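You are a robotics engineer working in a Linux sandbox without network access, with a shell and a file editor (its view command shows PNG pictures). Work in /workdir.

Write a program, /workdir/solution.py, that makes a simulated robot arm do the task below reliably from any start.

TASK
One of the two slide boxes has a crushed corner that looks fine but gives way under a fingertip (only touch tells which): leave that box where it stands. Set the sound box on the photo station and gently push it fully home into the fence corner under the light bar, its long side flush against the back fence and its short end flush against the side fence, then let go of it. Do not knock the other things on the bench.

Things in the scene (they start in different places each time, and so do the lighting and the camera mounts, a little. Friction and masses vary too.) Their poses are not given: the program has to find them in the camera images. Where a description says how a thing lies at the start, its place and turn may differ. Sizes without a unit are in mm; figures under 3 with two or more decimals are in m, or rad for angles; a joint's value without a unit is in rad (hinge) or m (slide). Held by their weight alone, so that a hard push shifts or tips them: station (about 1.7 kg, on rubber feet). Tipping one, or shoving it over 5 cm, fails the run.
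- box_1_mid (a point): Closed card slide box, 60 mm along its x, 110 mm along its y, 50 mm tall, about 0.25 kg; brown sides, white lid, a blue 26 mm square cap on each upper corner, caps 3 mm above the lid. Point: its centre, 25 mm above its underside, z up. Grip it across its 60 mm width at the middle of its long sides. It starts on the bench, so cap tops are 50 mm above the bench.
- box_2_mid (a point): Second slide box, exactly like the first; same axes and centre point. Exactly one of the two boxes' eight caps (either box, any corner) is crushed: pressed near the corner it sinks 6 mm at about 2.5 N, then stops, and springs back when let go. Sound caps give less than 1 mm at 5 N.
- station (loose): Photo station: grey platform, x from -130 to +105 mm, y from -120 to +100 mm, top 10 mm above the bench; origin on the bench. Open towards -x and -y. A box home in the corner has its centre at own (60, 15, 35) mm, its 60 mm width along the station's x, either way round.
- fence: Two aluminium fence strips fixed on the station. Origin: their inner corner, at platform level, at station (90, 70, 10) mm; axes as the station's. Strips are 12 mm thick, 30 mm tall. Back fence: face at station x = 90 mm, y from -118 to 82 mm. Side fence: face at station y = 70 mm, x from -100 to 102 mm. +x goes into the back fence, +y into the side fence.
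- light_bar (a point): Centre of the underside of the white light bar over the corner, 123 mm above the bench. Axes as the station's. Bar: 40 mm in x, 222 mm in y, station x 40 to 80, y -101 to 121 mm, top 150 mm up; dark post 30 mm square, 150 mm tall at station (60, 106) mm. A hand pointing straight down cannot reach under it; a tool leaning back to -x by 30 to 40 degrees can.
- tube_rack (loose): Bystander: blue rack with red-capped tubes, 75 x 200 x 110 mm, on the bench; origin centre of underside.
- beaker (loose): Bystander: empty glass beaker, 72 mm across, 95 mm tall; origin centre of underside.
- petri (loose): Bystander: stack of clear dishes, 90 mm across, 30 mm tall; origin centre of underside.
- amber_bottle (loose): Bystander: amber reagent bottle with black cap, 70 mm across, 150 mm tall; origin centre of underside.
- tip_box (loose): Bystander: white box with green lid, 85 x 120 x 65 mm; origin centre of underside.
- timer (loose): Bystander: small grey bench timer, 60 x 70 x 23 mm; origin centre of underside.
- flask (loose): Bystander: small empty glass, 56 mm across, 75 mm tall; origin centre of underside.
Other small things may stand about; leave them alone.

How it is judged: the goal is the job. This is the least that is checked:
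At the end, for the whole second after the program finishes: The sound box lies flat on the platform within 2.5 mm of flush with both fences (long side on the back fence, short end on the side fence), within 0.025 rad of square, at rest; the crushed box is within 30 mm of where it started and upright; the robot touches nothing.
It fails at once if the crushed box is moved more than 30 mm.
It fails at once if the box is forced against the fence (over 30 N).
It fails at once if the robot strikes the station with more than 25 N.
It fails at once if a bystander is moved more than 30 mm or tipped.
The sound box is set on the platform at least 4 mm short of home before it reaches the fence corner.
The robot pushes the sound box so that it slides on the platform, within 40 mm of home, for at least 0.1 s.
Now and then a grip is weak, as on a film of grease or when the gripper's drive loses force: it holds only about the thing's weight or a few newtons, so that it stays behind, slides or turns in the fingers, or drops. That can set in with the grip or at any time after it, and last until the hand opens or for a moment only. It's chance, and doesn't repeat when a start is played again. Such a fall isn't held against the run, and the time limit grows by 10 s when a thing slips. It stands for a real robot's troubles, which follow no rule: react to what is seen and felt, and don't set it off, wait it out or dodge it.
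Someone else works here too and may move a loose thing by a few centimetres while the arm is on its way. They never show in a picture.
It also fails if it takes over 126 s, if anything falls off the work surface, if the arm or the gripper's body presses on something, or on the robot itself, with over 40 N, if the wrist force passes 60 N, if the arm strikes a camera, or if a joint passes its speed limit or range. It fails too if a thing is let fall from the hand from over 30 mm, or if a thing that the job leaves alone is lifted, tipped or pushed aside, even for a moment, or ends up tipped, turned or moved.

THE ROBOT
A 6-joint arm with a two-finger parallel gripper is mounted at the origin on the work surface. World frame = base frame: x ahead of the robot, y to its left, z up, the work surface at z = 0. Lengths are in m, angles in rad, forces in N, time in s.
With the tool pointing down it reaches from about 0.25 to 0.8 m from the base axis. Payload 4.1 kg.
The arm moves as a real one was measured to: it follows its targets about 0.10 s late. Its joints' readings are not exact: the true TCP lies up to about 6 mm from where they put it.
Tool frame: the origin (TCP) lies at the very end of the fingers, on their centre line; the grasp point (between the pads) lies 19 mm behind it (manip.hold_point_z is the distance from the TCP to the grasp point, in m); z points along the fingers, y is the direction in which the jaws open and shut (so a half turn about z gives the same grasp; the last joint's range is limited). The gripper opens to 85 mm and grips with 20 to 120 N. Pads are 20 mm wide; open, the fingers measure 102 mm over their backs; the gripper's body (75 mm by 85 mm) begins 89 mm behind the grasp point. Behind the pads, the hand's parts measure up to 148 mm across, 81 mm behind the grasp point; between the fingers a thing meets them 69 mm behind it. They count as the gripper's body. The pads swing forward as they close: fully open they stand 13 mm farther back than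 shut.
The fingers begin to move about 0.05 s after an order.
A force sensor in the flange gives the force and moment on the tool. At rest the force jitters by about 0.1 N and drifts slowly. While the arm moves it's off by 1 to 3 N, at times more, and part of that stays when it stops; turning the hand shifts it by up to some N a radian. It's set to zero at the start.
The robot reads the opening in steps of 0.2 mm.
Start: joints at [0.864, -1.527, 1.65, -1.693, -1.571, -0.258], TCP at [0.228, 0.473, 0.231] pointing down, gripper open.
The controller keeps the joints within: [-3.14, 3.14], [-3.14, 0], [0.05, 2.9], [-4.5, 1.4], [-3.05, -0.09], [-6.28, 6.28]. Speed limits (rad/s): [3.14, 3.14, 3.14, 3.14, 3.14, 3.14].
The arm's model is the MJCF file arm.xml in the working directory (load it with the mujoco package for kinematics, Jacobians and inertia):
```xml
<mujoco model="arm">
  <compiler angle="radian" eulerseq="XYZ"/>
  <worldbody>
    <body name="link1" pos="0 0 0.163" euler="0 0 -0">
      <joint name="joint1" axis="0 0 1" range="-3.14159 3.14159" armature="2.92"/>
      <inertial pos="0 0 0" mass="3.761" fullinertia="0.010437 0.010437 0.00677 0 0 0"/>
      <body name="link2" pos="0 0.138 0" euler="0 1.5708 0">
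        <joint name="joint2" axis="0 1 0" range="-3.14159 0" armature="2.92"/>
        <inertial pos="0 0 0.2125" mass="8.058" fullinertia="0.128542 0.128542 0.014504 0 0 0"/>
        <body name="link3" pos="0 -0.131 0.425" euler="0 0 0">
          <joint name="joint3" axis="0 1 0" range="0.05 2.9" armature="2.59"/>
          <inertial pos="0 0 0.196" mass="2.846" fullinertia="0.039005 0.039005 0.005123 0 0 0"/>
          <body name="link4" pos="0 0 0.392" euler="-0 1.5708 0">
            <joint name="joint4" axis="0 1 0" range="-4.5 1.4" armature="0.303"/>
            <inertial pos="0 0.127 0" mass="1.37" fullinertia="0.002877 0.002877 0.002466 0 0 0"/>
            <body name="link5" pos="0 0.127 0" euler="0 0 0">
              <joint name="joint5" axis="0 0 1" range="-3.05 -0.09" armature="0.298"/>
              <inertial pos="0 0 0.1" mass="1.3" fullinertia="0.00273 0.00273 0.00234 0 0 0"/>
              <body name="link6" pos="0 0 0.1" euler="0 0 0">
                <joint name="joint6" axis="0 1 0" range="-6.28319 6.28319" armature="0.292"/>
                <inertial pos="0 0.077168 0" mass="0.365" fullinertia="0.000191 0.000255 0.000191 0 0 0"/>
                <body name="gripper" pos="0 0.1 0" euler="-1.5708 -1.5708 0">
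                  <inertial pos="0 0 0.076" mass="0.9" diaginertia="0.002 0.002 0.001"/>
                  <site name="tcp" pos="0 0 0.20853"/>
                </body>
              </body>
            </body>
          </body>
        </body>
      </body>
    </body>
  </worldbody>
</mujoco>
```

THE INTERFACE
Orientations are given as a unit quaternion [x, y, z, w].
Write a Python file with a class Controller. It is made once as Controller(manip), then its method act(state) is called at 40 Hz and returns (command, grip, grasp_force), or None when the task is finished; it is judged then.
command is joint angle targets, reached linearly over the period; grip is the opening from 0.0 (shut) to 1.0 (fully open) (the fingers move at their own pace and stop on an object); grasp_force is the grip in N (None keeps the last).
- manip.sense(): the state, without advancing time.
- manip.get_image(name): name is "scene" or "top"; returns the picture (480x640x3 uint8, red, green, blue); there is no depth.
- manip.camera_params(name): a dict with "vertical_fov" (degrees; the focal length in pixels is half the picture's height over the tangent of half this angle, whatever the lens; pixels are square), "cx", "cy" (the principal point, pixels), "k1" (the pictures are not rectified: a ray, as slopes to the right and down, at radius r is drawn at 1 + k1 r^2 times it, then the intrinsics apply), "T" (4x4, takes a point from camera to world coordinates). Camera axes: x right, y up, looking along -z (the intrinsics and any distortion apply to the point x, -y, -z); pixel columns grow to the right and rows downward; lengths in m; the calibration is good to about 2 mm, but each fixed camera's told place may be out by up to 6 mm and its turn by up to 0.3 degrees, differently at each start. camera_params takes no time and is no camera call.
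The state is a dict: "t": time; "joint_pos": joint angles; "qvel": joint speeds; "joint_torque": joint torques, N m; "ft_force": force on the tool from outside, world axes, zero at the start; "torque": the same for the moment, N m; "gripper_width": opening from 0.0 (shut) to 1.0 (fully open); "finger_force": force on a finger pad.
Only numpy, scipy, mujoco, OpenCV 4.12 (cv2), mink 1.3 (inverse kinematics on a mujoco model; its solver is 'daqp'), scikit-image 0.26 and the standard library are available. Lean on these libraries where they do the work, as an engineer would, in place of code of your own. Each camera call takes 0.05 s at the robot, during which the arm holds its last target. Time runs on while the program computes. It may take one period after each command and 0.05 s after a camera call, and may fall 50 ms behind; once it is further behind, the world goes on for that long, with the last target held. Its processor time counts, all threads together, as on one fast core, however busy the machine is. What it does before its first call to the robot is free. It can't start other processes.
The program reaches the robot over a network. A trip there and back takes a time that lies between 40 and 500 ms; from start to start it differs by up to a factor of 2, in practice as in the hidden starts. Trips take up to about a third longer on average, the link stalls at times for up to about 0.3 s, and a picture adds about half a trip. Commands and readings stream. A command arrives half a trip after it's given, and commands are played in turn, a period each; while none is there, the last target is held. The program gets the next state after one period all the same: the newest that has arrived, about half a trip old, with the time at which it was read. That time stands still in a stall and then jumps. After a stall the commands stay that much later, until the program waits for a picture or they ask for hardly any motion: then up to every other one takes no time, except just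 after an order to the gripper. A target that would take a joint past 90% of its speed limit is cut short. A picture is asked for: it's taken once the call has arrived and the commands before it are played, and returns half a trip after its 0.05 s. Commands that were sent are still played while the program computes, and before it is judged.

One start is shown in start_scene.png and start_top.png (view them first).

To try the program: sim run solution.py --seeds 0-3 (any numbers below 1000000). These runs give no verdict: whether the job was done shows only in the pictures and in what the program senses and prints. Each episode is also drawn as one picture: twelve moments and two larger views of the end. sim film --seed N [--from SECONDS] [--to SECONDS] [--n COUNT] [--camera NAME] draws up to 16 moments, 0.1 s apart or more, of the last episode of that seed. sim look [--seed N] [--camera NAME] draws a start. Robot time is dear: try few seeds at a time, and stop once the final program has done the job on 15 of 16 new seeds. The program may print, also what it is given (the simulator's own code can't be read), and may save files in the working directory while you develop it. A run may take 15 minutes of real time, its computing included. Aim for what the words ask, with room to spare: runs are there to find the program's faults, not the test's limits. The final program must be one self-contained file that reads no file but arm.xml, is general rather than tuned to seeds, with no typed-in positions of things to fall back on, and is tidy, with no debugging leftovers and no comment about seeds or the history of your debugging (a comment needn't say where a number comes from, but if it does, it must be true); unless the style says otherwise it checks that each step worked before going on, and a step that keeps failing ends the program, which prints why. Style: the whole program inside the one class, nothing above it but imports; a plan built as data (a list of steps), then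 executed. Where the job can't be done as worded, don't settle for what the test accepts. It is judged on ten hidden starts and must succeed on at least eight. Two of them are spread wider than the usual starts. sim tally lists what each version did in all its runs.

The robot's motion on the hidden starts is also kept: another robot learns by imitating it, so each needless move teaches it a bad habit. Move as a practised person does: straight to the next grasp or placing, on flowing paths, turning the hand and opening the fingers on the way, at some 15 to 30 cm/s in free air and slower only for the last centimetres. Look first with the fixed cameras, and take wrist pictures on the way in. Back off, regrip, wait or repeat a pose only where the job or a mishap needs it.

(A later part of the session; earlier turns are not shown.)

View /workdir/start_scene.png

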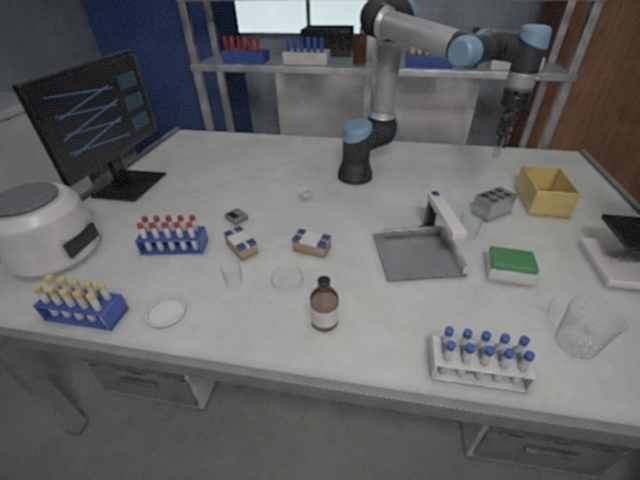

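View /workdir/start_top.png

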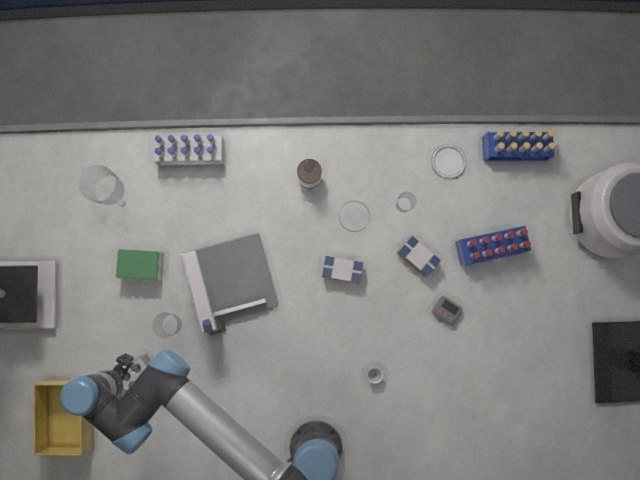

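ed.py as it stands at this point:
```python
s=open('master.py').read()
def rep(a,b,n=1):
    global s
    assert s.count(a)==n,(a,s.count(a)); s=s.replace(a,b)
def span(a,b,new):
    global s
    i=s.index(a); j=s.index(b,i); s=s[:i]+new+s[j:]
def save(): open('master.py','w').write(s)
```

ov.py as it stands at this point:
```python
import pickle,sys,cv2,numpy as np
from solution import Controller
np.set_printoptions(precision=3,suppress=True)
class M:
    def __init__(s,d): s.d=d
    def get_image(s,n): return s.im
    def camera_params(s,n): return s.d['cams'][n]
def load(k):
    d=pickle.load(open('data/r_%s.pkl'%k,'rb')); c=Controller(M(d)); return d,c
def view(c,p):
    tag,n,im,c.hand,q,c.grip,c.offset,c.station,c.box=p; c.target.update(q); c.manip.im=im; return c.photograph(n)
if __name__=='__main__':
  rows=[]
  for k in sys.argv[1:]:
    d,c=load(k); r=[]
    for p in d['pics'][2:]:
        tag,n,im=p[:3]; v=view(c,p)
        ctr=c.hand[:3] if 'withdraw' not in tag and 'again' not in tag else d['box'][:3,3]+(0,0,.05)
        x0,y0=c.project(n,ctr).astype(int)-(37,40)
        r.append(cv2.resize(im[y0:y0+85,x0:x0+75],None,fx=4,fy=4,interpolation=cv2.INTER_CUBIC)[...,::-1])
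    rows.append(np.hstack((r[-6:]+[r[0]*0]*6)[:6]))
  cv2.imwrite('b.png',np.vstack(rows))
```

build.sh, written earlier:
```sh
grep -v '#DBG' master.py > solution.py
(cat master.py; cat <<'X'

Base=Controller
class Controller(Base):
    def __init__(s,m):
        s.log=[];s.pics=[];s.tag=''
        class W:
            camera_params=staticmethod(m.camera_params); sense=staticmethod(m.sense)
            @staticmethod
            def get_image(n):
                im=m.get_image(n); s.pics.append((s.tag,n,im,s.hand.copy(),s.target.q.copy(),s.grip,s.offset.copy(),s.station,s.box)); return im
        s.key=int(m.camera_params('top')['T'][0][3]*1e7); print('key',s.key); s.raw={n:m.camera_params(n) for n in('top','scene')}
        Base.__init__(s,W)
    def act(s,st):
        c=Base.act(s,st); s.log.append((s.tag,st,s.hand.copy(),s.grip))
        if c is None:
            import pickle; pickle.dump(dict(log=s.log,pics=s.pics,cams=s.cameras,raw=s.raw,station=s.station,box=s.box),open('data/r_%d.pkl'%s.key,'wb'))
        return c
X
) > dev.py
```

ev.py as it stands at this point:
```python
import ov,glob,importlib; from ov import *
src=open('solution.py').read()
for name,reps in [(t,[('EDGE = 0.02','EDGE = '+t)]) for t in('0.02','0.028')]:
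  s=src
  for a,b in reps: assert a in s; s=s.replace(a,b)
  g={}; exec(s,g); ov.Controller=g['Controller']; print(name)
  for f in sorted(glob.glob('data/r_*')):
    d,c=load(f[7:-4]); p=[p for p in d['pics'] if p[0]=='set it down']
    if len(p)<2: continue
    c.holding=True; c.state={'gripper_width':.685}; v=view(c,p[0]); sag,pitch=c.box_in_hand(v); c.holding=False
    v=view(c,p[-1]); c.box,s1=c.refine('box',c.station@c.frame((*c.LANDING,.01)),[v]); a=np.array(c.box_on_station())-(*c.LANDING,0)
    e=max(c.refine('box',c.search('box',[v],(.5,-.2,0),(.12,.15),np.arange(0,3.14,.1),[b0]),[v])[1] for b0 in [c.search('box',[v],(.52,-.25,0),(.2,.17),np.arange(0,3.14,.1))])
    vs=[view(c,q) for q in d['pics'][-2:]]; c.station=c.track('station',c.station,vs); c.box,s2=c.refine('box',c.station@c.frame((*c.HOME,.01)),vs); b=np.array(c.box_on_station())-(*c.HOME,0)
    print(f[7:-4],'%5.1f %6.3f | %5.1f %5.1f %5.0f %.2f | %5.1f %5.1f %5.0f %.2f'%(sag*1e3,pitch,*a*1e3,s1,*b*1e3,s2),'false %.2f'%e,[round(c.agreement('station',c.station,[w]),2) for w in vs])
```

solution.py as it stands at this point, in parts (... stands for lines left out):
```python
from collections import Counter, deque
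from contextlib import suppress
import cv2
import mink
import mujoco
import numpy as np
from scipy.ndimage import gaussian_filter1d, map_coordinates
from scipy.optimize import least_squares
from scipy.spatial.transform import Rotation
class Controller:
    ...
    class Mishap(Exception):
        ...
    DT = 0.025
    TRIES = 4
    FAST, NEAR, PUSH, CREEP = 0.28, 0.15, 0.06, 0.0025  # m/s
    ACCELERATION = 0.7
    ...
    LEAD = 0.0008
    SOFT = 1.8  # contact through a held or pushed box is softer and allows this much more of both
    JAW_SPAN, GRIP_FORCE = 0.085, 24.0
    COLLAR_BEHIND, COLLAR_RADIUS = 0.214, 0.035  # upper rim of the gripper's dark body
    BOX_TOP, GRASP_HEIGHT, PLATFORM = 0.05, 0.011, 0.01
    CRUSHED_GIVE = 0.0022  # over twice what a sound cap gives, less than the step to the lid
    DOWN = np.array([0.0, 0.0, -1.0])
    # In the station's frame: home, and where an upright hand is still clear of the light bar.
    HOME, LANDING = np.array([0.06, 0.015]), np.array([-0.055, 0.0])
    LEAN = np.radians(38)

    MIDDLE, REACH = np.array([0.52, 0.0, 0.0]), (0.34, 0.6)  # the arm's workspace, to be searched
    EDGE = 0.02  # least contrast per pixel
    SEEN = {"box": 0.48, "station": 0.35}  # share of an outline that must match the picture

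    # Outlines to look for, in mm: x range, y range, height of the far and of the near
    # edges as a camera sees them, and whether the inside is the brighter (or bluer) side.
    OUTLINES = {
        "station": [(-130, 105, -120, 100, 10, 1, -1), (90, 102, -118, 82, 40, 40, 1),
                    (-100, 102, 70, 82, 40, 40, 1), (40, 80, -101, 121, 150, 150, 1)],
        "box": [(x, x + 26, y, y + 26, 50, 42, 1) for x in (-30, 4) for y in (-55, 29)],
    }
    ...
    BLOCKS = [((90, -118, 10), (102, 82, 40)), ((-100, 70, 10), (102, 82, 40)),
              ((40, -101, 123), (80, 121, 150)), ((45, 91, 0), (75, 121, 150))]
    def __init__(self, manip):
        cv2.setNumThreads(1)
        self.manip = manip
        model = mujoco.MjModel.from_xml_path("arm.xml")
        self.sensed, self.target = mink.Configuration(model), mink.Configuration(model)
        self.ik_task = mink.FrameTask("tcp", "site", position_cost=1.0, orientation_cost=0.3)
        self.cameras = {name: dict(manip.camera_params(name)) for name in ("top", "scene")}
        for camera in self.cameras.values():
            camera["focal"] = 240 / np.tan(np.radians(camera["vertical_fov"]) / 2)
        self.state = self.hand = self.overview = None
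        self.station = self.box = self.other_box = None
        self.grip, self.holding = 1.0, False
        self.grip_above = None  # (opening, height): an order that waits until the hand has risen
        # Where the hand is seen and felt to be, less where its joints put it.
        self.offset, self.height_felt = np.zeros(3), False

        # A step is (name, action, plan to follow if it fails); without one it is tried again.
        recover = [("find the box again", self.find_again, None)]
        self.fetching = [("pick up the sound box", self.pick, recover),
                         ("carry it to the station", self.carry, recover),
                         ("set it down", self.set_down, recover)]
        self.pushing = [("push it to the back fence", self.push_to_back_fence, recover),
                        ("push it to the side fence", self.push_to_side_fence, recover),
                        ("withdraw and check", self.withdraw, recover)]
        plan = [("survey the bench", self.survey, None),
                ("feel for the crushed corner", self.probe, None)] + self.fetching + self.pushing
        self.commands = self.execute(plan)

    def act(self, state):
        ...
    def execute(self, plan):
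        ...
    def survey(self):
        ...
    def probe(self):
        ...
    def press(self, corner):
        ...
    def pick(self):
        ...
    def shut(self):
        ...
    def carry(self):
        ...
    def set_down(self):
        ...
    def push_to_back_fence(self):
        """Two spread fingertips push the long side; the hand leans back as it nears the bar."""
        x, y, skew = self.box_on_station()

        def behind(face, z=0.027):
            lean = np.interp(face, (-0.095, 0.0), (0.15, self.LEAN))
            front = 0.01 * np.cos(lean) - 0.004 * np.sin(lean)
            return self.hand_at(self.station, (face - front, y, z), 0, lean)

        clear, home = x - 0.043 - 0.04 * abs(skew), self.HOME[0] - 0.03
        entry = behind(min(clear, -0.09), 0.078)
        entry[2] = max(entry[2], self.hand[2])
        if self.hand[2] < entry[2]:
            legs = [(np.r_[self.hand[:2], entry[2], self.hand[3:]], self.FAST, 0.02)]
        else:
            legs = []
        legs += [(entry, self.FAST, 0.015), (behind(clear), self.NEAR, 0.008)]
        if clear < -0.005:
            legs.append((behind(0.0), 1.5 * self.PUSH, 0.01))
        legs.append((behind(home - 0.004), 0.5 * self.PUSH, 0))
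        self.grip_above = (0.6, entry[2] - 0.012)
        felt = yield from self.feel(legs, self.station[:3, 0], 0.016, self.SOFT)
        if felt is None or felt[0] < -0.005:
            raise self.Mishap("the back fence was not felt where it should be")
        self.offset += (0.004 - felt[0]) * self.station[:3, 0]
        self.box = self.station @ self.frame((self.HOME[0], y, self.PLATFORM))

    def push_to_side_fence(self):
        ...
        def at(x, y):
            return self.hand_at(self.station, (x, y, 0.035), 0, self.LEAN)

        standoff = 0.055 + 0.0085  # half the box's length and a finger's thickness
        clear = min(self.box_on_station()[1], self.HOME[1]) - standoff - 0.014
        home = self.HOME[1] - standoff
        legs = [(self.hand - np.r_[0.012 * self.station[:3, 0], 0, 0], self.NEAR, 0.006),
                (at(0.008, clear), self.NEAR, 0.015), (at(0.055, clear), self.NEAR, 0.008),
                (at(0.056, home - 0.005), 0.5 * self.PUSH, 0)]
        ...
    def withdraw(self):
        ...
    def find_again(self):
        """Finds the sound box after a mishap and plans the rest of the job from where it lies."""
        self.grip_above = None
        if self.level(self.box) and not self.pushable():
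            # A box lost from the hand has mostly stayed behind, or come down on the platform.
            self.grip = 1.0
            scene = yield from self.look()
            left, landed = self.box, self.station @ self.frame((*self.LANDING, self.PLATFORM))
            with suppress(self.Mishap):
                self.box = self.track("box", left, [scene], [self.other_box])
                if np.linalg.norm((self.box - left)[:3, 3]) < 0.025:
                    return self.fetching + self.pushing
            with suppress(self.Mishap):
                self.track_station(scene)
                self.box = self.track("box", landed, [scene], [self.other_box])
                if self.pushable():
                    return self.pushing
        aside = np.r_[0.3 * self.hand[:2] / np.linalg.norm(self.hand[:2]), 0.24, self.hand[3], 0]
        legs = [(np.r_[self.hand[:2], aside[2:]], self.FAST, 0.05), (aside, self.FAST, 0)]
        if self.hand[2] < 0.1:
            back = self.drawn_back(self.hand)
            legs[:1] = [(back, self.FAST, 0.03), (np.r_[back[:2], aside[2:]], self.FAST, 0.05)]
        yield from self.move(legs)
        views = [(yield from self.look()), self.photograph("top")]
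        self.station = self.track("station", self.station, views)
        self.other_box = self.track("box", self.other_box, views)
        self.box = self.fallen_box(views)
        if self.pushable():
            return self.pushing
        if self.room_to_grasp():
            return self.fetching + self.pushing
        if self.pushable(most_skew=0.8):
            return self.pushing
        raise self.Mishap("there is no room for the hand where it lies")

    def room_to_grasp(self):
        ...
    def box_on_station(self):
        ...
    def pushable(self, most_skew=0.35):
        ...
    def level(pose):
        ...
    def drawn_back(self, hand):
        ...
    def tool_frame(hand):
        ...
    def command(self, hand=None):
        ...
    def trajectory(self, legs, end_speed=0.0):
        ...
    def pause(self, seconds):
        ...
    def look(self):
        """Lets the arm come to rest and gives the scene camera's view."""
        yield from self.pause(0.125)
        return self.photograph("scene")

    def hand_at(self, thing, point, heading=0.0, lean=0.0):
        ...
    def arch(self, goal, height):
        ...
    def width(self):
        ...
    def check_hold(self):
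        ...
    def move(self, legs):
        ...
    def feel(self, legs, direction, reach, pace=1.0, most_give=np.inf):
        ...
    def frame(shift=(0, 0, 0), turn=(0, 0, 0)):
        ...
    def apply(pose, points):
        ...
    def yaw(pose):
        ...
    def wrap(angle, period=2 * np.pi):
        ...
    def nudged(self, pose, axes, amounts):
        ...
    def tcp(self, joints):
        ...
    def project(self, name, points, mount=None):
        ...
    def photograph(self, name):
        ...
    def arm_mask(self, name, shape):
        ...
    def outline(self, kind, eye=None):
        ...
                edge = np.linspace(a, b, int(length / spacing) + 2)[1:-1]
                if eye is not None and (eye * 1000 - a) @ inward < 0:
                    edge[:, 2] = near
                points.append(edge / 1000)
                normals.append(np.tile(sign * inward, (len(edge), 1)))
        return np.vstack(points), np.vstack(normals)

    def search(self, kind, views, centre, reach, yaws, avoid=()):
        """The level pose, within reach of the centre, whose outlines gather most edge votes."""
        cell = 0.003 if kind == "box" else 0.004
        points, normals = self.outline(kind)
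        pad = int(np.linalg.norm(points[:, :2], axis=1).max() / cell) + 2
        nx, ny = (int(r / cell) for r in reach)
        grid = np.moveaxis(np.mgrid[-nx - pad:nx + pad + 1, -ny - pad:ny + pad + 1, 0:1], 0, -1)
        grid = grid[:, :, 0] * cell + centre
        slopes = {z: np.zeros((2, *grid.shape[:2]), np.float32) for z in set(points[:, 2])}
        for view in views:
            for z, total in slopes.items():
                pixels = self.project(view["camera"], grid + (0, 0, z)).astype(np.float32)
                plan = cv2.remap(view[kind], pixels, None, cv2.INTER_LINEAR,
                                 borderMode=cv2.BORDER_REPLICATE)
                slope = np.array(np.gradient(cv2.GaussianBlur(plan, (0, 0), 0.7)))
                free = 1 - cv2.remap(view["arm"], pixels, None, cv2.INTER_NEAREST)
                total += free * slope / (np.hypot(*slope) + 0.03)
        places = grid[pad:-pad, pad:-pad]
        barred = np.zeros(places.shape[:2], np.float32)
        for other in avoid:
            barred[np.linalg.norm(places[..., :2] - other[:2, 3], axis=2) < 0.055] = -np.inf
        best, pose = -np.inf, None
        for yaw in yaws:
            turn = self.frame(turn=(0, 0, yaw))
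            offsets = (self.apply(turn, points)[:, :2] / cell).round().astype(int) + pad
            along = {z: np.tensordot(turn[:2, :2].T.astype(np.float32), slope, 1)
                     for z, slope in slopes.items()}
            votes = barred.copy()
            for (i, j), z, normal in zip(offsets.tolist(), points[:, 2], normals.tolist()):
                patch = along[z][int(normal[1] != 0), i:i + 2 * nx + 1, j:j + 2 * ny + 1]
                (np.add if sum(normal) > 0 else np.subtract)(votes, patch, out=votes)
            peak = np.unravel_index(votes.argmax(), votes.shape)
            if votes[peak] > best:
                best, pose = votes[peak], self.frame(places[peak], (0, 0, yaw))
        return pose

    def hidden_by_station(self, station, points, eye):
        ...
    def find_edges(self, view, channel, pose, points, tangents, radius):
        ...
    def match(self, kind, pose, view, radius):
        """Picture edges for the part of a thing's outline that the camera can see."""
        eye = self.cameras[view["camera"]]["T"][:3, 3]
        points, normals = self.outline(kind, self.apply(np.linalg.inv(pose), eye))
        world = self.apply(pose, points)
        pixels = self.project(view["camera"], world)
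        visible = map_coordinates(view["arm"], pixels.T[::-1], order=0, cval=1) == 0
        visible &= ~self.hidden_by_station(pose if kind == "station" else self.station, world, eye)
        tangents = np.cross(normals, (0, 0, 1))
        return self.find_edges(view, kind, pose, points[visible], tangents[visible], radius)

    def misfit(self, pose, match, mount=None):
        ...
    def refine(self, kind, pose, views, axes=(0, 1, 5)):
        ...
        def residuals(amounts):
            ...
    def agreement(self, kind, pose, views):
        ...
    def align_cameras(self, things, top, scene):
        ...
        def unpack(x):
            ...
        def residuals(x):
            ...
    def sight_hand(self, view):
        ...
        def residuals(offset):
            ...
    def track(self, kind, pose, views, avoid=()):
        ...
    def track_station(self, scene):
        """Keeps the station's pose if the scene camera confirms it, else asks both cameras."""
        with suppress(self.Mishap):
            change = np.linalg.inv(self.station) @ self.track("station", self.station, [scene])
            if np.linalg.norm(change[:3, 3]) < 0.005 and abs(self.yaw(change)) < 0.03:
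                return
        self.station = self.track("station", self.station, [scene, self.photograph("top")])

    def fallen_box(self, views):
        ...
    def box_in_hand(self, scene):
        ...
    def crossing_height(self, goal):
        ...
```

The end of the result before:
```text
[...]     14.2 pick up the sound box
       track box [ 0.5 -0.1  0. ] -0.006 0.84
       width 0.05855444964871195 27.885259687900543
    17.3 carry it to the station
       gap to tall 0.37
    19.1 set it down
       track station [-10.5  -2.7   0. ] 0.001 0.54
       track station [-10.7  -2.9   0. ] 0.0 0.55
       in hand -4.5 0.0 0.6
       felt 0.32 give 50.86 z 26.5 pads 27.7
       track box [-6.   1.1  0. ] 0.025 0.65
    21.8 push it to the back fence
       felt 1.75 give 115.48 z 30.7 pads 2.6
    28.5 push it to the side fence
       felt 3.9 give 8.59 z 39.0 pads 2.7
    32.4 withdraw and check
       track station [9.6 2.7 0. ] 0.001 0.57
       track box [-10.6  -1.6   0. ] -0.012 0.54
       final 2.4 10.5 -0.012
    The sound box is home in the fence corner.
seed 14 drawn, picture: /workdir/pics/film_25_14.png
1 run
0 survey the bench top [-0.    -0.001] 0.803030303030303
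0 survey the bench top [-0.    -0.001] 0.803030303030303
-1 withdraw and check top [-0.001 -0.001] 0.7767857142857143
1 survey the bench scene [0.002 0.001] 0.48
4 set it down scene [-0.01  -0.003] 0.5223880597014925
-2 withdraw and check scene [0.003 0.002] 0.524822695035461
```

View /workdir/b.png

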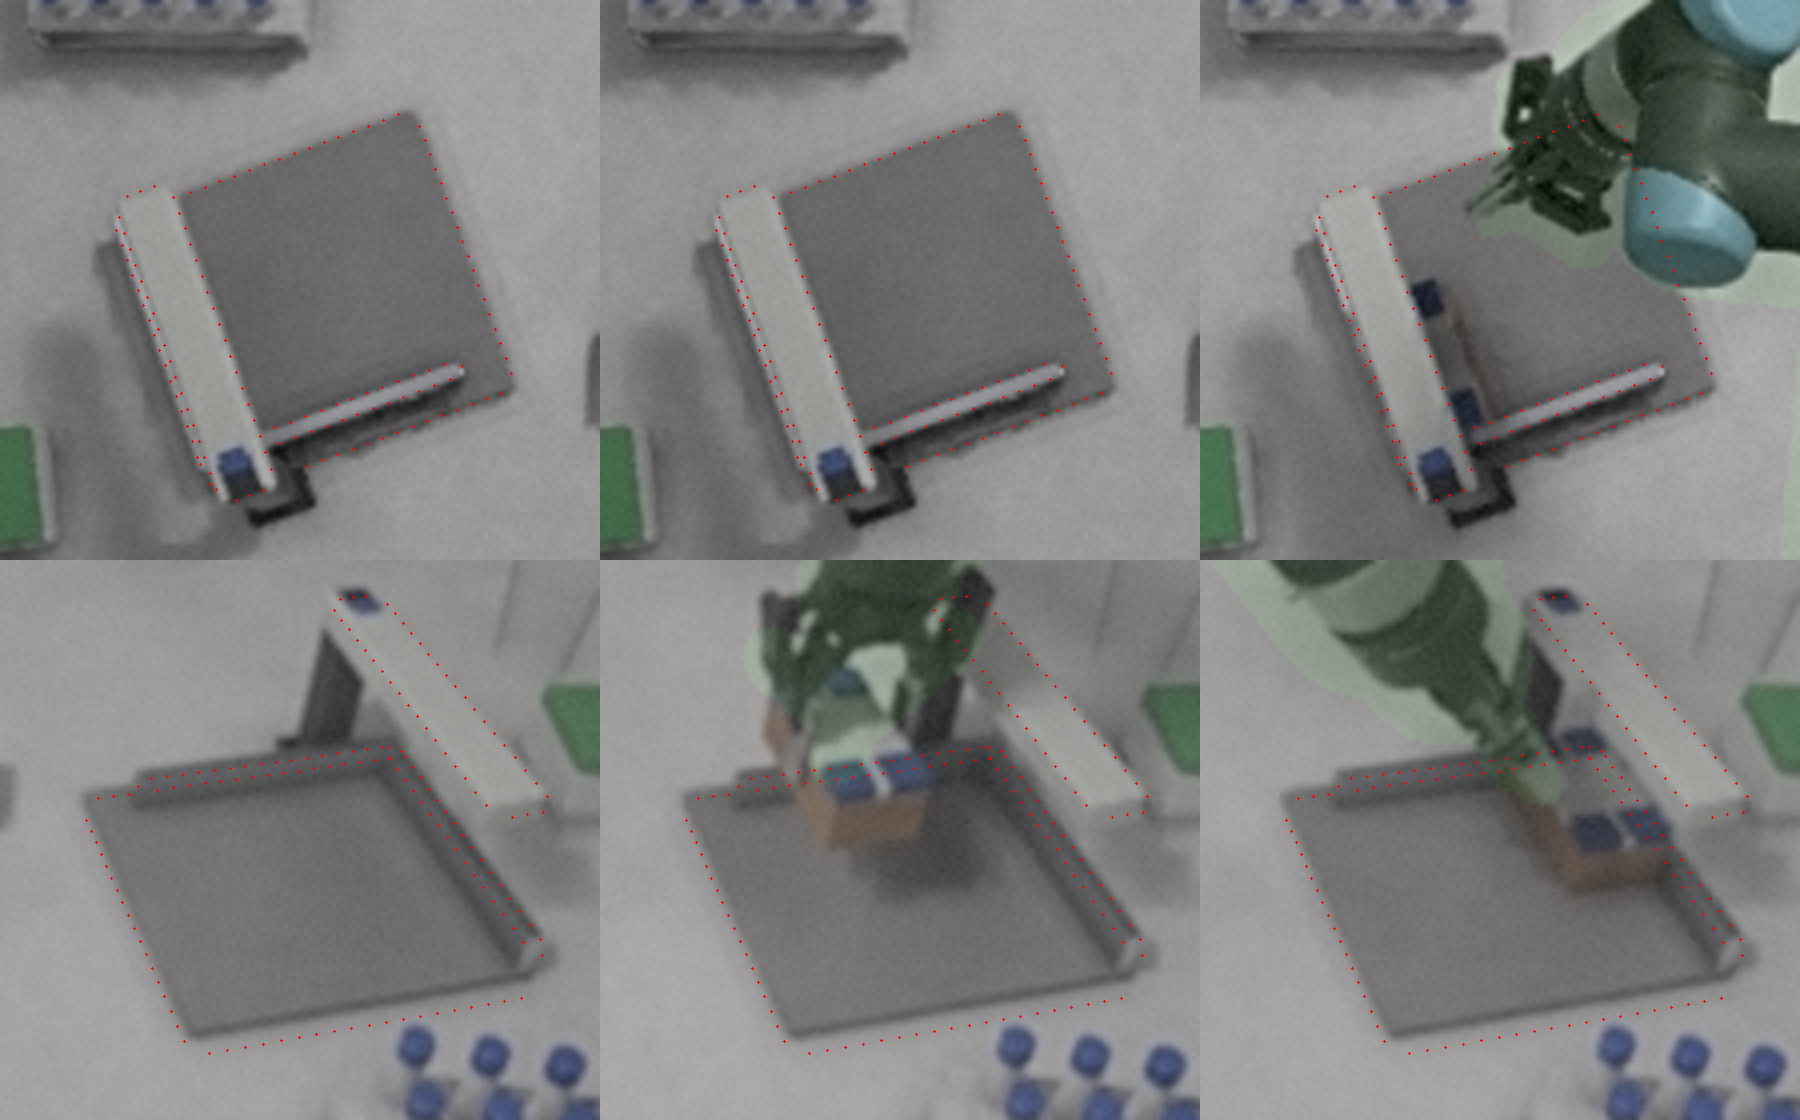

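```bash
cd /workdir; python - <<'E'
from ed import *
rep('''    def search(self''','''    def trusted(self, kind, view, height):
        """Seen aslant, the station's shiny fences and its bar offer misleading parallel edges."""
        return (kind == "box" or view["camera"] == "top") | (height <= self.PLATFORM)

    def search(self''')
rep('''            for z, total in slopes.items():
''','''            for z, total in slopes.items():
                if not self.trusted(kind, view, z):
                    continue
''')
rep('''        tangents = np.cross(normals''','''        visible &= self.trusted(kind, view, points[:, 2])
        tangents = np.cross(normals''')
rep('''SEEN = {"box": 0.48, "station": 0.35}''','SEEN = 0.47')
import re,ed; ed.s=re.sub(r'SEEN\[[^\]]*\]','SEEN',ed.s)
save()
E
sh build.sh; cat > sv.py <<'E'
import glob,time; from ov import *
rng=np.random.default_rng(0)
for f in sorted(glob.glob('data/r_*')):
    d=pickle.load(open(f,'rb')); d['cams']=d['raw']; m=M(d); c=Controller(m); P=d['pics']
    m.get_image=lambda n:P[n=='scene'][2]; c.act(d['log'][0][1]); del m.get_image
    st,bs=c.station,[c.box,c.other_box]; out=f[7:-4]
    def V(p):
        v=view(c,p); c.station=st; return v
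    v=V(P[1]); q,s=c.refine('station',st,[v]); out+=' st %5.1f %5.1f %.3f %.2f |'%(*(q-st)[:2,3]*1e3,c.yaw(q)-c.yaw(st),s)
    for b in bs: out+=' %5.1f %5.1f'%tuple((c.refine('box',b,[v])[0]-b)[:2,3]*1e3)
    p=[p for p in P if p[0]=='set it down']
    if p:
        c.holding=True; c.state={'gripper_width':.685}; v=V(p[0]); c.holding=False
        q=c.track('station',st,[v]); out+=' | hover %5.1f %5.1f %6.3f %.2f'%(*(q-st)[:2,3]*1e3,c.yaw(q)-c.yaw(st),c.agreement('station',q,[v]))
        out+=' moved max %.1f'%max(np.linalg.norm((c.track('station',c.nudged(st,(0,1,5),rng.uniform(-1,1,3)*(.035,.035,.2)),[v])-st)[:2,3])*1e3 for i in range(5))
    p=[p for p in P if p[0].startswith('withd')]
    if p:
        vs=[V(q) for q in p[:2]]; c.station=c.track('station',st,vs); c.box,s=c.refine('box',c.station@c.frame((*c.HOME,.01)),vs); out+=' | fin %5.1f %5.1f %4.0f %.2f'%(*(np.array(c.box_on_station())-(*c.HOME,0))*1e3,s)
    print(out)
E
python sv.py
```

```text
3910614 st  -0.1   0.7 -0.004 1.00 |   1.3  -0.8   0.0   0.2
3942651 st  -0.0  -0.0 -0.003 1.00 |  -0.1  -0.2   0.1   0.3 | hover   0.4  -0.6  0.002 1.00 moved max 0.8 | fin  -0.7   0.1   -4 0.66
3953212 st  -0.3   0.4 -0.000 0.90 |   0.5  -0.3   0.4   0.5 | hover  -1.1   0.7 -0.002 1.00 moved max 1.3 | fin   3.5   0.3    5 0.86
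4012267 st   1.0  -0.5 -0.001 0.97 |  -0.8  -0.9  -0.1   0.7 | hover  -1.0  -2.3  0.022 0.85 moved max 2.6 | fin   3.0  -0.2   -8 0.74
4042184 st  -0.3  -0.0 0.003 0.97 |   0.1   0.4   0.5  -0.6 | hover  -0.8   1.3  0.005 0.97 moved max 1.6 | fin   1.7  -0.9   -3 0.73
4046310 st  -0.4  -0.7 0.017 0.97 |   0.0   0.4  -0.0  -0.1 | hover  -0.9   0.5  0.018 0.97 moved max 1.1 | fin   3.0   1.3    9 0.60
4056945 st   0.0  -1.5 -0.002 0.97 |  -0.0   1.4   1.1   1.3 | hover   0.2   0.4 -0.015 0.97 moved max 0.5 | fin   1.2   0.7   40 0.68
4117711 st  -0.1  -1.0 0.003 0.95 |  -0.1  -0.1   0.2   0.4 | hover  -0.2  -0.3  0.005 0.90 moved max 0.4 | fin   1.3   1.5   19 0.78
4138530 st  -0.1   0.4 -0.006 1.00 |   0.5  -0.2  -0.1  -0.0 | hover   0.5  -6.7 -0.000 0.67 moved max 7.1 | fin   3.0  -0.8   -9 0.78
4187242 st  -0.3  -0.6 0.005 1.00 |   0.3   0.1  -0.0  -0.0 | hover  -0.3  -0.6  0.005 1.00 moved max 0.7 | fin   1.7   0.4   21 0.65
4254199 st  -0.3   0.6 -0.005 1.00 |   0.7   0.0   0.3   0.6 | hover  -0.5   0.9 -0.005 1.00 moved max 1.0 | fin   2.1  -0.6  -15 0.76
4262180 st  -0.0  -0.2 0.000 0.95 |  -1.2  -0.3   0.1   0.6 | hover  -1.5  -0.7  0.002 0.93 moved max 1.7 | fin   2.3   0.3    4 0.60
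4285524 st  -0.2  -1.9 -0.000 1.00 |   0.0   1.2   0.5   0.2 | hover  -0.5   0.0 -0.006 1.00 moved max 0.5 | fin   1.1   0.4   12 0.68
4310718 st   0.2   0.0 -0.002 0.97 |   1.0   0.4   0.6   0.4 | hover  -0.1   0.2  0.008 0.95 moved max 0.3 | fin   3.6   0.4   19 0.77
4313850 st   0.0   0.0 0.003 0.95 |   0.3  -0.4  -0.2  -0.2 | hover  -1.0  -0.1 -0.006 0.88 moved max 1.1 | fin   2.1  -0.2   -5 0.74
```

```bash
cd /workdir; python - <<'E'
from ed import *
rep('''        return self.photograph("scene")
''','''        scene = self.photograph("scene")
        self.state = self.manip.sense()
        self.check_hold()
        return scene
''')
rep("< 0.005 and abs(self.yaw(change)) < 0.03","< 0.008 and abs(self.yaw(change)) < 0.04")
rep("home - 0.004), 0.5","home - 0.003), 0.5"); rep("(0.004 - felt[0])","(0.003 - felt[0])"); rep("home - 0.005), 0.5","home - 0.003), 0.5")
rep("[:3, 3]) < 0.025:","[:3, 3]) < 0.025 and self.room_to_grasp():")
save()
E
sh build.sh; python - <<'E'
import glob; from ov import *
r=[]
for f in sorted(glob.glob('data/r_*')):
    d,c=load(f[7:-4]); v=view(c,d['pics'][0]); w=cv2.erode((v['box']<-.13).astype(np.uint8),np.ones((4,4),np.uint8)); im=d['pics'][0][2].copy(); im[w>0]=(0,255,0); r.append(im[120:350,200:580,::-1])
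cv2.imwrite('b.png',np.vstack([np.hstack(r[i:i+5]) for i in(0,5,10)]))
E
sed -i 's/\[.01,.06,.11,.04\]/[.2,.15,.1,.25]/' drop.txt; cat dev.py drop.txt > drop.py; sim run drop.py --seeds 15-18 | grep -v -e collar -e 'pads [0-3]\.[0-9]$' -e drawn
```

View /workdir/b.png

```text
seed 15: ran (46.47 s, 0.78 s of it while the program computed)
  peaks (forces smoothed over 0.04 s; joint_speed as a share of its limit): {'wrist_N': 11.51, 'joint_speed': 0.53}
  printed:
    key 4016838
    0.0 survey the bench
       [array([0.633, 0.19 , 1.619]), array([ 0.571, -0.107,  2.05 ]), array([ 0.51 , -0.3  ,  0.227])]
    1.2 feel for the crushed corner
       track box [-0.7  0.1  0. ] -0.005 0.81
    13.7 pick up the sound box
       track box [ 1.  -1.3  0. ] -0.019 0.83
       width 0.05855444964871195 27.811750285327435
    16.6 carry it to the station
       gap to tall 0.369
    inject 0.098
    18.3 set it down
    Could not set it down: the box slipped out of the fingers.
    18.9 find the box again
       track box [  8.1 -73.2   0. ] 0.026 0.1
       track station [-0.1 -0.5  0. ] 0.002 0.69
       track box [-14.1 -62.6   0. ] -0.009 0.44
       track station [-0.  -0.1  0. ] 0.002 0.74
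       track box [0.5 0.3 0. ] -0.003 0.88
       again [[-0.032 -0.999  0.     0.623]
     [ 0.999 -0.032  0.     0.038]
     [ 0.     0.     1.     0.01 ]
     [ 0.     0.     0.     1.   ]] [0.69, 0.58, 0.69, 0.66, 0.29]
    22.5 pick up the sound box
       gap to tall 0.377
       track box [-0.5 -0.4  0. ] 0.014 0.71
       width 0.06334192037470726 24.11295420024544
    27.3 carry it to the station
       gap to tall 0.492
    28.4 set it down
       track station [-0.1  0.1  0. ] -0.002 1.0
       in hand 10.5 -0.04 0.81
       felt 4.01 give 43.19 z 38.2 pads 36.1
       track box [-0.4  3.1  0. ] 0.024 0.8
    32.0 push it to the back fence
    38.1 push it to the side fence
    42.8 withdraw and check
       track station [-0.6  0.1  0. ] 0.001 0.86
       track box [1.6 2.7 0. ] -0.014 0.66
       final 2.6 -1.7 -0.014
    The sound box is home in the fence corner.
seed 16: ran (47.78 s, 0.78 s of it while the program computed)
  peaks (forces smoothed over 0.04 s; joint_speed as a share of its limit): {'wrist_N': 14.66, 'joint_speed': 0.53}; upsets: ['box_1 was moved 20 mm at 4.6 s']
  printed:
    key 4051749
    0.0 survey the bench
       [array([0.609, 0.263, 1.737]), array([ 0.462, -0.152,  3.092]), array([ 0.621, -0.231,  0.663])]
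    1.4 feel for the crushed corner
       track box [ 0.9 -1.3  0. ] -0.01 0.83
    11.9 pick up the sound box
       gap to tall 0.173
       track box [20.2 -3.9  0. ] 0.005 0.86
       width 0.05855444964871195 28.865572325885296
    15.6 carry it to the station
       gap to tall 0.088
    inject 0.144
    18.4 set it down
    Could not set it down: the box slipped out of the fingers.
    19.1 find the box again
       track box [-51.8  72.7   0. ] 0.81 0.12
       track station [ 0.2 -0.1  0. ] -0.004 0.9
       track box [-62.5 -89.4   0. ] -0.246 0.23
       track station [ 0.1 -0.2  0. ] -0.001 0.94
       track box [-0.8  2.   0. ] 0.017 0.79
       again [[ 0.215 -0.977  0.     0.623]
     [ 0.977  0.215  0.     0.074]
     [ 0.     0.     1.     0.   ]
     [ 0.     0.     0.     1.   ]] [0.79, 0.77, 0.78, 0.67, 0.3]
    22.6 pick up the sound box
       gap to tall 0.147
       track box [-0.  -0.8  0. ] -0.017 0.77
       width 0.05855444964871195 28.446143344044685
    27.7 carry it to the station
       gap to tall 0.146
    29.1 set it down
       track station [-0.1  0.9  0. ] -0.005 1.0
       in hand -3.0 0.04 0.77
       felt 2.67 give 56.27 z 25.1 pads 28.3
       track box [-0.2  3.3  0. ] -0.004 0.77
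    32.7 push it to the back fence
    39.6 push it to the side fence
    43.8 withdraw and check
       track station [-0.7  0.6  0. ] -0.001 0.95
       track box [0.2 3.1 0. ] -0.014 0.76
       final 3.1 -0.7 -0.014
    The sound box is home in the fence corner.
seed 17: ran (46.16 s, 0.82 s of it while the program computed)
  peaks (forces smoothed over 0.04 s; joint_speed as a share of its limit): {'wrist_N': 17.62, 'joint_speed': 0.54}
  printed:
    key 4322772
    0.0 survey the bench
       [array([0.64 , 0.142, 1.744]), array([ 0.467, -0.061,  0.157]), array([ 0.557, -0.365,  3.035])]
    1.1 feel for the crushed corner
       track box [-0.8  0.7  0. ] 0.001 0.88
    13.5 pick up the sound box
       track box [0.1 0.1 0. ] 0.003 0.88
       width 0.0587385831381733 25.73951058089733
    16.2 carry it to the station
       gap to tall 0.34
    inject 0.198
    Could not carry it to the station: the box slipped out of the fingers.
    17.7 find the box again
       track box [44.5 12.9  0. ] -0.22 0.75
       track station [ 0.1 -1.2  0. ] 0.004 0.92
       track box [-70.4 -52.7   0. ] 0.265 0.32
       track station [ 0.2 -0.6  0. ] -0.001 0.73
       track box [0.  0.1 0. ] -0.002 0.82
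       again [[-0.997 -0.076  0.     0.511]
     [ 0.076 -0.997  0.    -0.045]
     [ 0.     0.     1.     0.   ]
     [ 0.     0.     0.     1.   ]] [0.94, 0.93, 0.94, 0.67, 0.45]
    20.9 pick up the sound box
       gap to tall 0.343
       track box [-0.3  1.2  0. ] 0.005 0.86
       width 0.0587385831381733 26.645464226603508
    25.2 carry it to the station
       gap to tall 0.374
    27.0 set it down
       track station [-0.6  1.6  0. ] 0.007 0.95
       in hand -0.0 -0.04 0.75
       felt 1.26 give 51.07 z 25.7 pads 26.8
       track box [0.7 6.3 0. ] 0.005 0.65
    29.8 push it to the back fence
    36.5 push it to the side fence
    42.6 withdraw and check
       track station [-0.4  0.3  0. ] 0.002 0.75
       track box [-0.6  2.4  0. ] 0.006 0.67
       final 2.5 0.2 0.006
    The sound box is home in the fence corner.
seed 18: ran (61.53 s, 1.33 s of it while the program computed)
  peaks (forces smoothed over 0.04 s; joint_speed as a share of its limit): {'wrist_N': 24.86, 'joint_speed': 0.53}; upsets: ['box_1 was moved 35 mm at 3.7 s']
  printed:
    key 4149198
    0.0 survey the bench
       [array([0.588, 0.243, 1.632]), array([ 0.433, -0.044,  2.321]), array([ 0.539, -0.302,  0.428])]
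    1.2 feel for the crushed corner
       track box [30.2 16.6  0. ] -0.02 0.73
    13.5 pick up the sound box
       track box [ 1.3 -3.2  0. ] -0.075 0.64
       width 0.0587385831381733 26.036915481090546
    16.4 carry it to the station
       gap to tall 0.23
    inject 0.099
    18.1 set it down
    Could not set it down: the box slipped out of the fingers.
    18.8 find the box again
       track box [14.9 81.9  0. ] -0.6 0.21
       track station [ 0.  -0.4  0. ] -0.005 0.74
       track box [ 60.  -79.3   0. ] 0.295 0.46
       track station [ 0.1 -0.4  0. ] -0.001 0.79
       track box [0.5 0.6 0. ] -0.019 0.76
       again [[-0.075 -0.997  0.015  0.566]
     [ 0.968 -0.077 -0.24   0.103]
     [ 0.241 -0.004  0.971  0.008]
     [ 0.     0.     0.     1.   ]] [0.68, 0.59, 0.65, 0.61, 0.33]
    22.1 pick up the sound box
       gap to tall 0.212
       width 0.06610392271662764 23.497967161238194
    Could not pick up the sound box: the fingers got no firm hold across the box.
    27.2 find the box again
       track station [ 0.  -0.1  0. ] 0.001 0.79
       track box [-0.  -0.5  0. ] 0.0 0.8
       again [[-0.094 -0.996  0.     0.566]
     [ 0.996 -0.094  0.     0.097]
     [ 0.     0.     1.     0.01 ]
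     [ 0.     0.     0.     1.   ]] [0.66, 0.56, 0.65, 0.6, 0.31]
    30.0 pick up the sound box
       gap to tall 0.219
       track box [-1.5  0.1  0. ] -0.012 0.6
       width 0.06481498829039813 23.592070802114904
    Could not pick up the sound box: the fingers got no firm hold across the box.
    35.2 find the box again
       track box [ 1.7 -2.8  0. ] -0.005 0.7
    35.7 pick up the sound box
       track box [-0.8  0.8  0. ] -0.007 0.62
       width 0.06426258782201405 23.671782575547695
    Could not pick up the sound box: the fingers got no firm hold across the box.
    39.1 find the box again
       track box [ 4.8 -2.1  0. ] 0.02 0.62
    39.8 pick up the sound box
       track box [-2.7 -0.3  0. ] -0.019 0.6
       width 0.06371018735362997 23.76567999366671
    42.5 carry it to the station
       gap to tall 0.216
    43.7 set it down
       track station [-0.   0.9  0. ] -0.007 1.0
       in hand 4.5 -0.04 0.42
       felt -1.28 give 48.81 z 34.5 pads 26.8
       track box [-2.1  5.8  0. ] 0.016 0.67
    46.2 push it to the back fence
    52.6 push it to the side fence
    57.9 withdraw and check
       track station [-0.5  1.1  0. ] -0.003 0.93
       track box [0.7 1.4 0. ] 0.009 0.77
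       final 1.3 -0.7 0.009
    The sound box is home in the fence corner.
4 run
```

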